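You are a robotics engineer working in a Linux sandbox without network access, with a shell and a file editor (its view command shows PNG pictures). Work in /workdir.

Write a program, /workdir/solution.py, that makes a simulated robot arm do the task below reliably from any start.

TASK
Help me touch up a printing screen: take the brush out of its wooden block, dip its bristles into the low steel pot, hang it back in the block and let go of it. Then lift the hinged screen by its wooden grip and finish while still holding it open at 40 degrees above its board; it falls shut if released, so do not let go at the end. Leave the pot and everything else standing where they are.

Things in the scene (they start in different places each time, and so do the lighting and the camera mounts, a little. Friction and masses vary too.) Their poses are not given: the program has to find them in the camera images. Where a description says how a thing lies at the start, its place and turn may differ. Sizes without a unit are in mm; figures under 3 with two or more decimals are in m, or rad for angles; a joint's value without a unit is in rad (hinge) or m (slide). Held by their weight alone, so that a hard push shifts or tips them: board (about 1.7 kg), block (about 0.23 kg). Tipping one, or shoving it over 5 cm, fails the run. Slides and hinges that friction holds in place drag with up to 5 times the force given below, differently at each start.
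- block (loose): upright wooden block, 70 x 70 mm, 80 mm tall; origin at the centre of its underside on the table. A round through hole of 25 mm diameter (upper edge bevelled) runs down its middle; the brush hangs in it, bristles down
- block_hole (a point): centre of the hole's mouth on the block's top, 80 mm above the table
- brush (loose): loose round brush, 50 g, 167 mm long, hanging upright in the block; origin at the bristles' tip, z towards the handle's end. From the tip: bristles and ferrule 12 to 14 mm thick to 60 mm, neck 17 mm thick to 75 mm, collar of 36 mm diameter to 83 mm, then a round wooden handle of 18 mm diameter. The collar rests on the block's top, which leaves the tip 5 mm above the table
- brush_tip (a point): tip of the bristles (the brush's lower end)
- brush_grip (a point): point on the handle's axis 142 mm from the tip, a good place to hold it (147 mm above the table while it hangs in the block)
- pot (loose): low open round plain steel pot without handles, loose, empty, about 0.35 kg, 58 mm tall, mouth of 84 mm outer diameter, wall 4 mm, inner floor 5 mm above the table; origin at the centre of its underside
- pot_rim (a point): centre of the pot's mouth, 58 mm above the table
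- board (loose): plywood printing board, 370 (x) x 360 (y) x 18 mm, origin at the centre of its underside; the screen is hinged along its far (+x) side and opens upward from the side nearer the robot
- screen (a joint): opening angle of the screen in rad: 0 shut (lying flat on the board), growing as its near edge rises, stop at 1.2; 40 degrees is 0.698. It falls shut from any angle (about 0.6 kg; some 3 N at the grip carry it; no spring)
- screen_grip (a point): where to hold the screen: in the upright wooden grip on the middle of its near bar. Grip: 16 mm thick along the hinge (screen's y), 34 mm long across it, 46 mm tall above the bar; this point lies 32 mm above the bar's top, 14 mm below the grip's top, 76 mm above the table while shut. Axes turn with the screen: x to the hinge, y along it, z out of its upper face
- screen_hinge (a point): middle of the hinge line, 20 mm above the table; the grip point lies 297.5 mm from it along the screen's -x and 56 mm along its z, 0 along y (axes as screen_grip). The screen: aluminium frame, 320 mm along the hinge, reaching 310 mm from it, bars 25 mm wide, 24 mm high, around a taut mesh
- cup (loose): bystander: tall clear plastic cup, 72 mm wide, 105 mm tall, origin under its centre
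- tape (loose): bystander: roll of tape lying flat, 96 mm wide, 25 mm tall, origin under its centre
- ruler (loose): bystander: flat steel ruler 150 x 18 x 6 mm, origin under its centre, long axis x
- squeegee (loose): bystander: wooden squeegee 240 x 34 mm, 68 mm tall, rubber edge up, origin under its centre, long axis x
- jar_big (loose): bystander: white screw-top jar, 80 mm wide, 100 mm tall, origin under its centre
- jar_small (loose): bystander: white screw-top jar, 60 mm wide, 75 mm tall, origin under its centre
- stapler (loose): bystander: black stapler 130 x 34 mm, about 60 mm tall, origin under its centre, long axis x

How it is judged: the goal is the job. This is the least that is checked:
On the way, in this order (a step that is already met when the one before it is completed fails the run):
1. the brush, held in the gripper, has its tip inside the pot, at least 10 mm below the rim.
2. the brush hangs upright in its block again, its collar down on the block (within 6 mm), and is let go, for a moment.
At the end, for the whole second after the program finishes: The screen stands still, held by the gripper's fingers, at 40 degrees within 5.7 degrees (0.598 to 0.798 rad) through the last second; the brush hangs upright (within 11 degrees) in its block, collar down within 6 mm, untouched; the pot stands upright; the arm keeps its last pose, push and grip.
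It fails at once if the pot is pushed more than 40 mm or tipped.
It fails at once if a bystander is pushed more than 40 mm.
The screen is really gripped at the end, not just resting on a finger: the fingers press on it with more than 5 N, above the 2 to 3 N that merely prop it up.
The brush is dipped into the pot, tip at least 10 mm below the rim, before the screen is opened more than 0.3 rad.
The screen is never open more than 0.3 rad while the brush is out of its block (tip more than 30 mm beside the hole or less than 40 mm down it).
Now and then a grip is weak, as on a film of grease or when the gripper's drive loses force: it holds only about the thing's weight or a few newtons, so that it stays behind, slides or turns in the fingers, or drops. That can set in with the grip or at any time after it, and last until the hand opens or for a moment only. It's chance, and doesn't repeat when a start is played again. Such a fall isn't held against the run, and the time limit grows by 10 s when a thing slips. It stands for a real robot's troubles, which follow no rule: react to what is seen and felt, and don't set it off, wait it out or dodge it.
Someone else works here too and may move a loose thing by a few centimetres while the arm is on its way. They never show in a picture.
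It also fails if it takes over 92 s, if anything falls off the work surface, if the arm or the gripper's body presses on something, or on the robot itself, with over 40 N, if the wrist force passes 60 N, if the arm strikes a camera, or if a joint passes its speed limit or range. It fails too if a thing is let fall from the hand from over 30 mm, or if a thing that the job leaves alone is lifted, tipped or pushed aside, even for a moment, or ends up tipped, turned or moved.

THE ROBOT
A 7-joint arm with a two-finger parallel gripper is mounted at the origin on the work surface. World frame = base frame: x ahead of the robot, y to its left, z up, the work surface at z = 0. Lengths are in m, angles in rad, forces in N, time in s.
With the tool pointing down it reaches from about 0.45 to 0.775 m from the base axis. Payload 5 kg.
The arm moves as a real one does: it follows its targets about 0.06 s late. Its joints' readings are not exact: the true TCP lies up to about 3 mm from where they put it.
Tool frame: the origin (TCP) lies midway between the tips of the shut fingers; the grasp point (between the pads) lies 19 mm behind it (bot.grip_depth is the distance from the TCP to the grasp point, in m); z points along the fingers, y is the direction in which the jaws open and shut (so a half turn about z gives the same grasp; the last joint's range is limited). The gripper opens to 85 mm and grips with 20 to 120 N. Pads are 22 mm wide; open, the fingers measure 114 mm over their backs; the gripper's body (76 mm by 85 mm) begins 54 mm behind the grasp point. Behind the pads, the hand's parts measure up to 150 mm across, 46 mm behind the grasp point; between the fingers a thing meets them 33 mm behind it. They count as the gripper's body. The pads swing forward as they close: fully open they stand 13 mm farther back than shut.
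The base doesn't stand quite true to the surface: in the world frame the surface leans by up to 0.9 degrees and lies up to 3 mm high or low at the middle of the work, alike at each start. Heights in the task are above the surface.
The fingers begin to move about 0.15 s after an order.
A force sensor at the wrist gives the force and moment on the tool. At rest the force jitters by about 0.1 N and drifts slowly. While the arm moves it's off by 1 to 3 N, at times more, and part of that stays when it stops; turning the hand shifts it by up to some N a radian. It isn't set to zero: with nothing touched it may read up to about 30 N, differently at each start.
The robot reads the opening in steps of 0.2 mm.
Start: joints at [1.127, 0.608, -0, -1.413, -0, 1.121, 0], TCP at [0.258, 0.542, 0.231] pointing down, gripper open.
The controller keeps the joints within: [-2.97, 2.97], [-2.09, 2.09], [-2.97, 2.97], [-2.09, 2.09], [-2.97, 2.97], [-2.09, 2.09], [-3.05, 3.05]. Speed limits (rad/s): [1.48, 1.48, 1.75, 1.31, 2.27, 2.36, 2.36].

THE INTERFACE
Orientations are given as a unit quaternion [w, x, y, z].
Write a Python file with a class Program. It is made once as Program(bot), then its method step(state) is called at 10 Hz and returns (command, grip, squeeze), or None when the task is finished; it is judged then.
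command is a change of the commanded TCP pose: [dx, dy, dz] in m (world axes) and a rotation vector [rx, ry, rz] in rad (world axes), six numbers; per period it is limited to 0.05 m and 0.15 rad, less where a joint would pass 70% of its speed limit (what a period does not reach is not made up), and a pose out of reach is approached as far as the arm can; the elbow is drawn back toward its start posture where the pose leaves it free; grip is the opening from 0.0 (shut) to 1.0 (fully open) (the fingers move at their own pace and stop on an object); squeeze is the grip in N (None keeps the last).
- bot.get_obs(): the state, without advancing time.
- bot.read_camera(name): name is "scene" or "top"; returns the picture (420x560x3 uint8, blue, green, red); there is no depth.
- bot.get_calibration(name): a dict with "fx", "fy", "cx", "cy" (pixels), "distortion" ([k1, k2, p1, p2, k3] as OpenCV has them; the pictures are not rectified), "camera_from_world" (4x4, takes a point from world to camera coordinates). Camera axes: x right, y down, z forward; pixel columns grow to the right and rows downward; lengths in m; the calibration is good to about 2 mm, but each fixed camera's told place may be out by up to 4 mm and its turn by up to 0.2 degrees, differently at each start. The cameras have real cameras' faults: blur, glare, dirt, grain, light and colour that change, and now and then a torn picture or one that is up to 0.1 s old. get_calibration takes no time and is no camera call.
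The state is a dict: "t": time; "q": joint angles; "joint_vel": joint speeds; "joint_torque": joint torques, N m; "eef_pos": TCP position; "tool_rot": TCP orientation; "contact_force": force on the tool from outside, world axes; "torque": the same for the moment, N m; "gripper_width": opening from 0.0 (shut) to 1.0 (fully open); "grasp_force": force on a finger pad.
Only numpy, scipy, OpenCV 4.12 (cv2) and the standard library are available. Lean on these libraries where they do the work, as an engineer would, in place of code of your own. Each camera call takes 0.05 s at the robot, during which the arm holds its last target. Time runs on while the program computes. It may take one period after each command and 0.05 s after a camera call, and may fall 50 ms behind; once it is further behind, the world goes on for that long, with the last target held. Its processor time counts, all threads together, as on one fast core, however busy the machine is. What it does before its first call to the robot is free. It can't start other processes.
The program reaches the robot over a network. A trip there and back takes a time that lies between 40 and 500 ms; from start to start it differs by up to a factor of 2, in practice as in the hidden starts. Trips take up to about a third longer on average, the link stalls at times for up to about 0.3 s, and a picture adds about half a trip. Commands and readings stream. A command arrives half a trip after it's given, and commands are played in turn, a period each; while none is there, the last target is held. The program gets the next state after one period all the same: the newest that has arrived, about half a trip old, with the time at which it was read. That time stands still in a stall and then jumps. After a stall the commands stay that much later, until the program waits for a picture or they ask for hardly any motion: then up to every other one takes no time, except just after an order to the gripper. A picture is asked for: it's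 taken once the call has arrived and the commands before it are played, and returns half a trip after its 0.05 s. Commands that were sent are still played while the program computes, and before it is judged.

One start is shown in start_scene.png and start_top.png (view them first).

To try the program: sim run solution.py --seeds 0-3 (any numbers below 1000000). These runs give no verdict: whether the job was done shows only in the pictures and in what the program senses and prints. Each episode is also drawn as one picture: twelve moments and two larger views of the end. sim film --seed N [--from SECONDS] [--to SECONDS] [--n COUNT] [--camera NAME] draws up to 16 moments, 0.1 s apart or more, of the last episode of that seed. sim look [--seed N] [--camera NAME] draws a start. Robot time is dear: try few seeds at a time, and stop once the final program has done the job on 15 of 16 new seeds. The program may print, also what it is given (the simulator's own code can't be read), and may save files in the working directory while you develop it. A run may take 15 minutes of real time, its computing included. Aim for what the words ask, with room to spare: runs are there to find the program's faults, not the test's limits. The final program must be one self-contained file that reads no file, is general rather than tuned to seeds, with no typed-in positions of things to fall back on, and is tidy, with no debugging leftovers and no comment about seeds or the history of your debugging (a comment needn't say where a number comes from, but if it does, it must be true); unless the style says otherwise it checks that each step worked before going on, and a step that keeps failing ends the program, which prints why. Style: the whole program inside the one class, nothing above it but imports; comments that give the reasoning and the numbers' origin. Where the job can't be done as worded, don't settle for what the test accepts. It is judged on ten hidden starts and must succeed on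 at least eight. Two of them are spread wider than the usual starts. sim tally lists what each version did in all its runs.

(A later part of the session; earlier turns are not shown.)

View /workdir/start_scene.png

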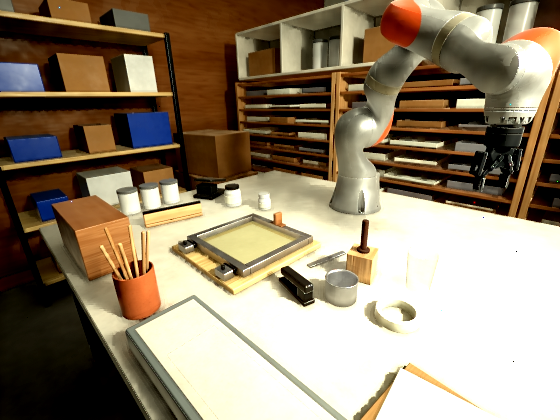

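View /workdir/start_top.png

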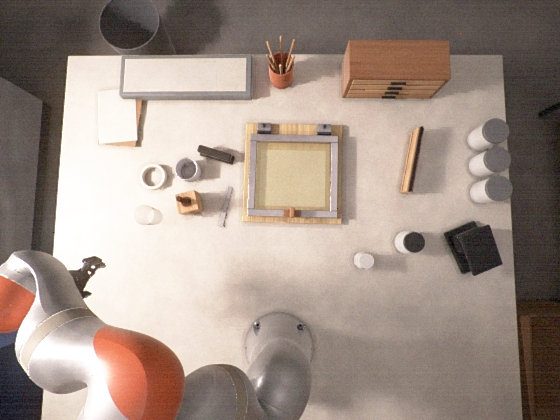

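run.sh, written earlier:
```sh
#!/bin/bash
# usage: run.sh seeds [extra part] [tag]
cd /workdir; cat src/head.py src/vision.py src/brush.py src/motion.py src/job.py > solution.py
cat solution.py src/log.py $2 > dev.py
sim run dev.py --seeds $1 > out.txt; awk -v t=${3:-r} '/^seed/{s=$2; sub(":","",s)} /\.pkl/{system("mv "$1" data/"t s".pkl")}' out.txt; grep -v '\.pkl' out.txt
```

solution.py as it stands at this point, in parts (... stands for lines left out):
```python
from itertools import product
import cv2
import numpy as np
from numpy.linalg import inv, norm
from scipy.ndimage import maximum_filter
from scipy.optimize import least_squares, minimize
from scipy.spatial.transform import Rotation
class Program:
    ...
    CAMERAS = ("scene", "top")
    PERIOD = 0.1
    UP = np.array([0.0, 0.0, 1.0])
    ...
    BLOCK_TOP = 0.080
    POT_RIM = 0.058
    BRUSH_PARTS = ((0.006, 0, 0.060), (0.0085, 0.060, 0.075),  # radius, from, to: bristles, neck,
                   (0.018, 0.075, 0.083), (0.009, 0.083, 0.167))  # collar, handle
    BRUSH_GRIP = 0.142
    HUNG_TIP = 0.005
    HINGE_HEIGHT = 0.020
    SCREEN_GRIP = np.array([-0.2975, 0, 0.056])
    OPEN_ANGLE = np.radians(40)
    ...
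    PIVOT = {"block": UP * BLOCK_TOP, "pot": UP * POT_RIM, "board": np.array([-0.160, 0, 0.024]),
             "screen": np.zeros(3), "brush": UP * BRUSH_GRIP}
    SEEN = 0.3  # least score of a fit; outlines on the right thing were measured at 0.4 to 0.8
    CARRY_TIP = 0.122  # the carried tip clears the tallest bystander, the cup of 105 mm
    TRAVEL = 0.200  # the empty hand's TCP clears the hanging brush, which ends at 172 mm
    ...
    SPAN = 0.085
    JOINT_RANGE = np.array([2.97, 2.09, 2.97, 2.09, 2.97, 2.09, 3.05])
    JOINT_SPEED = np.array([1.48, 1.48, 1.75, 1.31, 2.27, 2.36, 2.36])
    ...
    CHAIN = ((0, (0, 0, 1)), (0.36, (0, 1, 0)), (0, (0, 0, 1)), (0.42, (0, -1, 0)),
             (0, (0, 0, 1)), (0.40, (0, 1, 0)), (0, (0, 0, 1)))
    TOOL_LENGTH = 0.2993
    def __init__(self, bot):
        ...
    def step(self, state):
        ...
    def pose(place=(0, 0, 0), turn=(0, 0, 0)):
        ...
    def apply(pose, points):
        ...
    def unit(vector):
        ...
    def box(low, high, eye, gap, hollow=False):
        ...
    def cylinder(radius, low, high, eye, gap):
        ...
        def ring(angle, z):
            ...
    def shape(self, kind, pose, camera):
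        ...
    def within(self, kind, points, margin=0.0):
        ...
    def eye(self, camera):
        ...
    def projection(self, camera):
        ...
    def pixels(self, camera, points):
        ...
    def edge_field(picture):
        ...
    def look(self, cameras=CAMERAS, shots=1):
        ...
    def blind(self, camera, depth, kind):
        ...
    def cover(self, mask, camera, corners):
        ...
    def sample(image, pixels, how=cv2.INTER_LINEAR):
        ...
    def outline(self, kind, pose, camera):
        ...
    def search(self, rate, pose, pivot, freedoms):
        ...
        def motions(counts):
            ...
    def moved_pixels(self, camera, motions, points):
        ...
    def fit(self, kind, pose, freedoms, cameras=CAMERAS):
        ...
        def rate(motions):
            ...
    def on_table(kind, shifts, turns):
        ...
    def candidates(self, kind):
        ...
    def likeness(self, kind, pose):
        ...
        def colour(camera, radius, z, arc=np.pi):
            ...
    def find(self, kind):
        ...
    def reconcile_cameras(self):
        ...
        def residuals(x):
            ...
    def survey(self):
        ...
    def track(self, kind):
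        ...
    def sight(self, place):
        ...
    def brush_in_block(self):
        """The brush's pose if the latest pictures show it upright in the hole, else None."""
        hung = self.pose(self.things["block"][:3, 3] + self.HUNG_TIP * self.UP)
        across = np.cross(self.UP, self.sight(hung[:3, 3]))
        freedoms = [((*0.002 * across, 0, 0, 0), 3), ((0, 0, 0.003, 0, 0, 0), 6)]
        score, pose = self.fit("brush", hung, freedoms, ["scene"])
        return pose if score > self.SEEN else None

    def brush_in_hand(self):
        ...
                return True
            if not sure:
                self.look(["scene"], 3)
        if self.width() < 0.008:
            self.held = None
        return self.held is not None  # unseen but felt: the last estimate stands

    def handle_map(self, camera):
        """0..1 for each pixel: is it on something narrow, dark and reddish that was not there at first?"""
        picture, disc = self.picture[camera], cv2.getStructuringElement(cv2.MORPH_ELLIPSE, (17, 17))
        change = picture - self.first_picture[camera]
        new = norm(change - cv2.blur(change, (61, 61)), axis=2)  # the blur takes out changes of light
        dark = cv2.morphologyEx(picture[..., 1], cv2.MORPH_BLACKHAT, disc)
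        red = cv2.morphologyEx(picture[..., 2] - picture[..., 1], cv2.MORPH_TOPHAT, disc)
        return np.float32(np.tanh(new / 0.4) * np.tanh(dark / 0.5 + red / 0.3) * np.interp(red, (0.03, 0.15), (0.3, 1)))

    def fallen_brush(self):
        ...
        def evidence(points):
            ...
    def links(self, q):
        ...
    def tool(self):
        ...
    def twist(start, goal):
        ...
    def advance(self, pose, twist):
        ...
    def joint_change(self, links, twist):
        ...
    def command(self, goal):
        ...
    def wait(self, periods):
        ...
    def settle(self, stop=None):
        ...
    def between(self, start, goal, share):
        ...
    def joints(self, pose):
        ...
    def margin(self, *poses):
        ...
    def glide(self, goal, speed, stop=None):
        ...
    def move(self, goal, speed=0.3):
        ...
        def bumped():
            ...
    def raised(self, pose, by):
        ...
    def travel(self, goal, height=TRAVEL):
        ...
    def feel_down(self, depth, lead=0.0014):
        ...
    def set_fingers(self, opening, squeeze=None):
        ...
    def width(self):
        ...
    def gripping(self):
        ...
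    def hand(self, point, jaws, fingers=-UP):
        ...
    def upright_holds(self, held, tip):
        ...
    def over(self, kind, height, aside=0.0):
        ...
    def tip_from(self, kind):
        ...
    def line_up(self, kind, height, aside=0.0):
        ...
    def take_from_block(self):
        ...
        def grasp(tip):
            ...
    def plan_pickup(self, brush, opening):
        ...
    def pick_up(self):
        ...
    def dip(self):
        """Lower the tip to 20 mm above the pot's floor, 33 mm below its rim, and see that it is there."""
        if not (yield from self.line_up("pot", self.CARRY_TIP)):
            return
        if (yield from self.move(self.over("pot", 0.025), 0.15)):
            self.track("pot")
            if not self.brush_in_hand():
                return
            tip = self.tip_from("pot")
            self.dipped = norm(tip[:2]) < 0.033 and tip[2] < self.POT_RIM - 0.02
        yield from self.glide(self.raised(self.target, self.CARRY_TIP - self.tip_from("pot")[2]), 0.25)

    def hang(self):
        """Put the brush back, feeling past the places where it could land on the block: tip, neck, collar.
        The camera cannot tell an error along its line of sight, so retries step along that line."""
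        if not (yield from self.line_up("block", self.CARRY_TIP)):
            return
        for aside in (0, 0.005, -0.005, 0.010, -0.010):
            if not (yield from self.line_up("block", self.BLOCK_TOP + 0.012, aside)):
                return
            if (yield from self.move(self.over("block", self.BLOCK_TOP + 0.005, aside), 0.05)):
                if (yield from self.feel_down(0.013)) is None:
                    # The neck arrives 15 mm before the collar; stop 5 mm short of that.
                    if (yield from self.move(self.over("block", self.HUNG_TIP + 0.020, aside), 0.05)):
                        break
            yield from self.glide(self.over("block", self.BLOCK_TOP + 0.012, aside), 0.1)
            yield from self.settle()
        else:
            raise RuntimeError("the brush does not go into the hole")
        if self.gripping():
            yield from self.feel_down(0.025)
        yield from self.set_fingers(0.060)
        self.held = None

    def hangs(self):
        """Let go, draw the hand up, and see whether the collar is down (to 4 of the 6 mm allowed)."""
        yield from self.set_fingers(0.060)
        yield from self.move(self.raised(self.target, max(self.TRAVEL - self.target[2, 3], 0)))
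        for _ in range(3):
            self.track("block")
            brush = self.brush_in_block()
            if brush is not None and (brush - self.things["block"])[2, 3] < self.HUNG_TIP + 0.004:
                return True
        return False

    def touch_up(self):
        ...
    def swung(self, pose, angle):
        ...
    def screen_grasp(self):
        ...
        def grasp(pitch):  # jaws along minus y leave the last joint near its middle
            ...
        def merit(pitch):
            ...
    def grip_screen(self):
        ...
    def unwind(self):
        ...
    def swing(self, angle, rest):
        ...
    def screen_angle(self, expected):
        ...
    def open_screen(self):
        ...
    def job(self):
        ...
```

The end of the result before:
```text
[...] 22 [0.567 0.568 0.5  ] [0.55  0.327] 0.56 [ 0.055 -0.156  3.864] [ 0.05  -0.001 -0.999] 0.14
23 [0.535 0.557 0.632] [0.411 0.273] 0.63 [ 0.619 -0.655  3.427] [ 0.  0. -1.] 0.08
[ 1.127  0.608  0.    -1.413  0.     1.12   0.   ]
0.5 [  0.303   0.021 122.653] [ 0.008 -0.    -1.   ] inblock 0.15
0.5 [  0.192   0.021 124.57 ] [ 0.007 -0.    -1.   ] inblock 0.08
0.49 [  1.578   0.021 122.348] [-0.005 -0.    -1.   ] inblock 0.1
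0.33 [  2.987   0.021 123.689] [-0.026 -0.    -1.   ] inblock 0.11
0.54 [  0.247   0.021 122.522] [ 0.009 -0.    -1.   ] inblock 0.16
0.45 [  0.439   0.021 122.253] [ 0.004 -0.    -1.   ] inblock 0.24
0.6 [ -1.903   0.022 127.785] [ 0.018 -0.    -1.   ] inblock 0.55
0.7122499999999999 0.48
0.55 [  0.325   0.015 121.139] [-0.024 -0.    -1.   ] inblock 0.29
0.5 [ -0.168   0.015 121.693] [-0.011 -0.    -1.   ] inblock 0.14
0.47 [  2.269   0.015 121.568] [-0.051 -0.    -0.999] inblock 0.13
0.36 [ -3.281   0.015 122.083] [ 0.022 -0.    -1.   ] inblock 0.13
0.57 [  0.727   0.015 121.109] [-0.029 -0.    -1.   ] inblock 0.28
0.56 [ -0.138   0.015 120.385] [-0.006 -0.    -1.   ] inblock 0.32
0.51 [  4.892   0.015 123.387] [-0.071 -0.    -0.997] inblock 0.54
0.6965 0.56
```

```bash
cd /workdir; cat > ed.py <<'E'
def sub(f,a,b):
    f=f'src/{f}.py';s=open(f).read();assert a in s,a;open(f,'w').write(s.replace(a,b))
def cut(f,a,b,new):
    f=f'src/{f}.py';s=open(f).read();i=s.index(a);j=s.index(b,i);open(f,'w').write(s[:i]+new+s[j:])
E
python3 - <<'E'
from ed import *
cut('brush','        freedoms = [((*0.002 * across','    def handle_map','''        freedoms = [((*0.002 * across, 0, 0, 0), 3), ((0, 0, 0.003, 0, 0, 0), 4)]
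        score, pose = self.fit("brush", self.raised(hung, 0.006), freedoms, ["scene"])
        if pose[2, 3] < hung[2, 3] + 0.003:  # within the fit's scatter: the collar is down
            pose[2, 3] = hung[2, 3]
        return pose if score > 0.4 else None  # measured: over 0.5 with the brush, up to 0.32 without

    def brush_in_hand(self):
        """Update self.held from the latest scene picture; False if the brush is gone. The grasp
        is known better than it is seen, so a slide or a turn must clearly improve the fit."""
        def refit(pose, slides=0, swings=0):
            axis, jaws = pose[:3, 2], self.tool()[:3, 1]
            freedoms = [((*0.0025 * np.cross(jaws, axis), 0, 0, 0), 3),
                        ((*0.003 * axis, 0, 0, 0), slides), ((0, 0, 0, *0.03 * jaws), swings)]
            return self.fit("brush", pose, freedoms if slides else freedoms[:1], ["scene"])

        for sure in (False, True):
            if sure:
                self.look(["scene"], 3)
            if self.width() < 0.008:
                self.held = None
                return False
            before = self.tool() @ self.held
            score, pose = refit(before)
            slip_score, slip_pose = refit(before, 15, 35 if sure else 4)
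            slipped = slip_score > score + 0.05
            if slipped:
                score, pose = refit(slip_pose, 1, 1)
            if score > self.SEEN and (sure or not slipped):
                self.held = inv(self.tool()) @ pose
                if norm((pose - before)[:3, 3]) > 0.008:
                    self.squeeze = 80.0  # it is sliding: hold it harder
                break
        return True  # if it is felt but not seen, the last estimate stands

''')
sub('job','''(to 4 of the 6 mm allowed)''','''(to 3 of the 6 mm allowed)''')
sub('job','self.HUNG_TIP + 0.004','self.HUNG_TIP + 0.003')
sub('job','''            self.track("pot")
            if not self.brush_in_hand():
                return
            tip = self.tip_from("pot")
''','''            self.track("pot")
            held = self.held
            if not self.brush_in_hand():
                return
            tip = self.tip_from("pot")
            self.held = held  # with the bristles hidden, this view is the poorer one
''')
sub('job','self.BLOCK_TOP + 0.005, aside','self.BLOCK_TOP + 0.006, aside')
sub('job','feel_down(0.013)','feel_down(0.015)')
sub('job','self.BLOCK_TOP + 0.012','self.BLOCK_TOP + 0.015')
sub('job','stop 5 mm short','stop 6 mm short');sub('job','self.HUNG_TIP + 0.020','self.HUNG_TIP + 0.021');sub('job','feel_down(0.025)','feel_down(0.028)')
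E
time ./run.sh 0-5
```

```text
seed 0: ran (43.02 s, 0.98 s of it while the program computed)
  peaks (forces smoothed over 0.04 s; joint_speed as a share of its limit): {'wrist_N': 22.63, 'joint_speed': 0.59}
  printed:
    1.2 survey {'board': (np.float64(0.5), [0.747, -0.166, 0.021]), 'block': (np.float64(0.56), [0.555, 0.413, 0.004]), 'pot': (np.float64(0.5), [0.425, 0.321, 0.0])}
    6.5 track block 0.57 [ 0.3 -0.1]
    6.5 brush_in_block 0.67 [ 0.2 -0.5  5. ]
    7.9 track block 0.58 [-0.7 -0.1]
    9.2 track block 0.54 [0.1 0.1]
    11.8 track pot 0.51 [-0.8 -0.9]
    11.8 brush_in_hand 0.48 [  0.6   0.1 123.4] [-0.  0. -1.] w17.0 g39
    13.5 track pot 0.48 [-2.3 -1.4]
    13.5 brush_in_hand 0.42 [  1.2   0.1 123.4] [-0.  0. -1.] w17.0 g39
    16.4 track block 0.59 [0.7 0.4]
    16.4 brush_in_hand 0.55 [  0.6   0.1 123.4] [-0.  0. -1.] w17.0 g39
    17.3 track block 0.57 [-0.2 -0. ]
    17.3 brush_in_hand 0.51 [  0.9   0.1 123.4] [-0.  0. -1.] w17.0 g39
    20.9 feel 14.8 None
    26.6 feel 21.6 [-2.319 -1.909 12.318]
    28.5 track block 0.58 [ 0.2 -0.2]
    28.5 brush_in_block 0.7 [ 0.3 -0.7  5. ]
    32.9 track board 0.52 [ 0.1 -0.1]
    34.6 track board 0.49 [0.3 0.2]
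    41.0 screen_angle 0.45 hand 0.698 seen 0.6968674841457341 w15.1 g49
    41.7 screen_angle 0.46 hand 0.698 seen 0.6968674841457341 w15.1 g49
    Done: the brush is dipped and hung back, and the screen is held open.
seed 1: ran (43.0 s, 0.83 s of it while the program computed)
  peaks (forces smoothed over 0.04 s; joint_speed as a share of its limit): {'wrist_N': 17.95, 'joint_speed': 0.44}
  printed:
    1.0 survey {'board': (np.float64(0.57), [0.714, -0.107, 0.018]), 'block': (np.float64(0.55), [0.67, 0.172, -0.001]), 'pot': (np.float64(0.73), [0.506, 0.402, 0.0])}
    7.4 track block 0.61 [0.2 0.1]
    7.4 brush_in_block 0.64 [ 0.6 -0.6  5. ]
    8.9 track block 0.65 [ 0.2 -0.3]
    10.1 track block 0.6 [-0.2  0. ]
    13.0 track pot 0.72 [-0.4 -0.2]
    13.0 brush_in_hand 0.61 [  0.1  -0.1 123.3] [ 0. -0. -1.] w17.0 g39
    14.7 track pot 0.74 [-1.9 -0.9]
    14.7 brush_in_hand 0.53 [ -0.2  -0.1 123.3] [ 0. -0. -1.] w17.0 g39
    17.5 track block 0.66 [0.7 0.7]
    17.5 brush_in_hand 0.41 [  1.5  -0.1 123.3] [ 0. -0. -1.] w17.0 g39
    18.4 track block 0.62 [-0.3 -0.2]
    18.9 brush_in_hand 0.43 [  1.8  -0.1 125.7] [-0.016 -0.    -1.   ] w17.0 g39
    22.3 feel 14.8 None
    28.4 feel 23.9 [-0.905 -1.574 10.394]
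    30.2 track block 0.61 [-0.4 -0.3]
    30.2 brush_in_block 0.64 [ 0.4 -0.5  5. ]
    34.3 track board 0.6 [0.9 0.3]
    35.9 track board 0.59 [-0.2 -0.6]
    41.1 screen_angle 0.39 hand 0.699 seen 0.6781838392168997 w15.3 g49
    41.7 screen_angle 0.4 hand 0.699 seen 0.6781838392168997 w15.3 g49
    Done: the brush is dipped and hung back, and the screen is held open.
seed 2: ran (48.72 s, 1.21 s of it while the program computed)
  peaks (forces smoothed over 0.04 s; joint_speed as a share of its limit): {'wrist_N': 21.45, 'joint_speed': 0.59}; upsets: ['board was moved 19 mm at 35.2 s']
  printed:
    1.2 survey {'board': (np.float64(0.54), [0.752, -0.126, 0.017]), 'block': (np.float64(0.58), [0.609, 0.378, 0.001]), 'pot': (np.float64(0.67), [0.378, 0.246, 0.0])}
    6.7 track block 0.58 [0. 0.]
    6.7 brush_in_block 0.64 [ 0.4 -0.8  5. ]
    8.2 track block 0.62 [-0.9 -0.8]
    9.6 track block 0.58 [0.6 0.1]
    13.1 track pot 0.72 [1.  0.3]
    13.7 brush_in_hand 0.44 [  0.6   0.6 127.1] [-0.014 -0.    -1.   ] w17.0 g39
    15.4 track pot 0.67 [-1.3 -1.1]
    15.4 brush_in_hand 0.39 [  1.9   0.6 127.1] [-0.014 -0.    -1.   ] w17.0 g39
    18.9 track block 0.64 [0.7 1. ]
    19.6 brush_in_hand 0.43 [ -0.3   0.6 123.8] [ 0.004 -0.    -1.   ] w17.0 g39
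    20.5 track block 0.62 [0. 0.]
    20.5 brush_in_hand 0.47 [  0.1   0.6 123.8] [ 0.004 -0.    -1.   ] w17.0 g39
    24.1 feel 14.8 None
    29.9 feel 22.1 [-2.276 -0.483 11.757]
    31.7 track block 0.58 [-0.1 -0.3]
    31.7 brush_in_block 0.57 [ 0.  -0.1  5. ]
    37.1 track board 0.55 [17.1 -9.1] MOVED
    39.6 track board 0.54 [0.4 0.3]
    41.1 track board 0.52 [-0.2 -0.4]
    46.7 screen_angle 0.38 hand 0.699 seen 0.6903090714022291 w15.3 g49
    47.4 screen_angle 0.37 hand 0.699 seen 0.6903090714022291 w15.3 g49
    Done: the brush is dipped and hung back, and the screen is held open.
seed 3: ran (46.3 s, 1.23 s of it while the program computed)
  peaks (forces smoothed over 0.04 s; joint_speed as a share of its limit): {'wrist_N': 10.28, 'joint_speed': 0.6}; upsets: ['board was moved 25 mm at 31.1 s']
  printed:
    1.2 survey {'board': (np.float64(0.58), [0.67, -0.228, 0.019]), 'block': (np.float64(0.57), [0.557, 0.34, 0.0]), 'pot': (np.float64(0.62), [0.432, 0.266, 0.0])}
    6.7 track block 0.59 [-0.2 -0.5]
    6.7 brush_in_block 0.56 [ 0.1 -0.3  5. ]
    8.2 track block 0.59 [-0.   0.3]
    9.5 track block 0.56 [-0.1 -0. ]
    12.2 track pot 0.72 [0.3 0.4]
    12.2 brush_in_hand 0.54 [  1.1  -0.1 123.3] [-0.  0. -1.] w17.1 g26
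    13.9 track pot 0.62 [-0.2 -0.9]
    13.9 brush_in_hand 0.39 [  1.2  -0.1 123.3] [-0.  0. -1.] w17.1 g26
    16.4 track block 0.61 [-0.   0.4]
    16.4 brush_in_hand 0.53 [  1.2  -0.1 123.3] [-0.  0. -1.] w17.1 g26
    17.3 track block 0.6 [-0.2 -0.4]
    17.3 brush_in_hand 0.47 [  1.3  -0.1 123.3] [-0.  0. -1.] w17.1 g26
    20.9 feel 14.9 None
    27.6 feel 27.8 None
    29.4 track block 0.55 [ 0.3 -0.3]
    29.4 brush_in_block 0.56 [ 0.5 -1.   5. ]
    35.0 track board 0.6 [-12.4  21.7] MOVED
    37.4 track board 0.6 [0. 0.]
    39.0 track board 0.58 [0. 0.]
    44.3 screen_angle 0.49 hand 0.698 seen 0.7048492651938759 w15.3 g49
    45.0 screen_angle 0.49 hand 0.698 seen 0.7053492651938759 w15.3 g49
    Done: the brush is dipped and hung back, and the screen is held open.
seed 4: ran (42.74 s, 0.62 s of it while the program computed)
  peaks (forces smoothed over 0.04 s; joint_speed as a share of its limit): {'wrist_N': 21.6, 'joint_speed': 0.55}
  printed:
    1.1 survey {'board': (np.float64(0.55), [0.718, -0.163, 0.02]), 'block': (np.float64(0.62), [0.58, 0.262, 0.0]), 'pot': (np.float64(0.7), [0.428, 0.283, 0.0])}
    6.8 track block 0.61 [-0.  -0.2]
    6.8 brush_in_block 0.63 [ 0.5 -0.7  5. ]
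    8.2 track block 0.71 [-0.5 -0.1]
    9.5 track block 0.69 [ 0.2 -0.1]
    11.8 track pot 0.7 [-0.2 -0.1]
    11.8 brush_in_hand 0.54 [  0.1   0.1 123.3] [ 0. -0. -1.] w17.0 g39
    13.5 track pot 0.65 [-0.8 -1.7]
    14.0 brush_in_hand 0.38 [ -1.8   0.1 127.8] [ 0.023 -0.    -1.   ] w17.0 g39
    16.2 track block 0.66 [0.  0.5]
    16.7 brush_in_hand 0.56 [  1.7   0.1 126.4] [-0.024 -0.    -1.   ] w17.0 g39
    17.6 track block 0.64 [ 0.1 -0.1]
    17.6 brush_in_hand 0.58 [  1.5   0.1 126.4] [-0.024 -0.    -1.   ] w17.0 g39
    21.0 feel 14.8 None
    26.2 feel 18.9 [-0.319 -1.834 13.294]
    28.0 track block 0.62 [-0.3 -0.4]
    28.0 brush_in_block 0.58 [-0.5  0.7  5. ]
    32.5 track board 0.57 [-0.4 -0.5]
    34.1 track board 0.55 [0.1 0.1]
    40.8 screen_angle 0.57 hand 0.697 seen 0.6957471998356078 w15.1 g49
    41.4 screen_angle 0.57 hand 0.697 seen 0.6957471998356078 w15.1 g49
    Done: the brush is dipped and hung back, and the screen is held open.
seed 5: ran (44.22 s, 0.96 s of it while the program computed)
  peaks (forces smoothed over 0.04 s; joint_speed as a share of its limit): {'wrist_N': 33.0, 'joint_speed': 0.49}
  printed:
    1.4 survey {'board': (np.float64(0.56), [0.734, -0.147, 0.02]), 'block': (np.float64(0.52), [0.522, 0.258, 0.0]), 'pot': (np.float64(0.71), [0.509, 0.385, 0.0])}
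    7.1 track block 0.55 [0.7 0.9]
    7.1 brush_in_block 0.64 [ 0.3 -0.5  5. ]
    8.7 track block 0.59 [-1.4 -0.8]
    10.1 track block 0.56 [ 0.6 -0.3]
    12.3 track pot 0.66 [-0.1 -0.3]
    12.3 brush_in_hand 0.58 [ -0.4   0.3 123.3] [-0. -0. -1.] w17.0 g39
    14.1 track pot 0.65 [-1.3 -0.2]
    14.1 brush_in_hand 0.47 [ -0.2   0.3 123.3] [-0. -0. -1.] w17.0 g39
    16.4 track block 0.59 [0.1 0.5]
    16.4 brush_in_hand 0.57 [ -0.2   0.3 123.3] [-0. -0. -1.] w17.0 g39
    17.5 track block 0.6 [ 0.1 -0.3]
    17.5 brush_in_hand 0.52 [ -0.4   0.3 123.3] [-0. -0. -1.] w17.0 g39
    21.3 feel 14.9 None
    27.0 feel 21.8 [-2.611 -1.164 13.814]
    29.0 track block 0.55 [0.9 0.8]
    29.0 brush_in_block 0.62 [-0.1  0.1  5. ]
    33.7 track board 0.58 [ 0.8 -0.3]
    35.3 track board 0.55 [ 0.6 -0.3]
    42.1 screen_angle 0.47 hand 0.698 seen 0.6934047561655582 w15.1 g49
    42.9 screen_angle 0.48 hand 0.698 seen 0.6934047561655582 w15.1 g49
    Done: the brush is dipped and hung back, and the screen is held open.
seed 0 drawn, picture: /workdir/pics/film_35_0.png
seed 1 drawn, picture: /workdir/pics/film_35_1.png
seed 2 drawn, picture: /workdir/pics/film_35_2.png
seed 3 drawn, picture: /workdir/pics/film_35_3.png
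seed 4 drawn, picture: /workdir/pics/film_35_4.png
seed 5 drawn, picture: /workdir/pics/film_35_5.png
6 run

real	2m33.916s
user	0m0.070s
sys	0m0.051s
```

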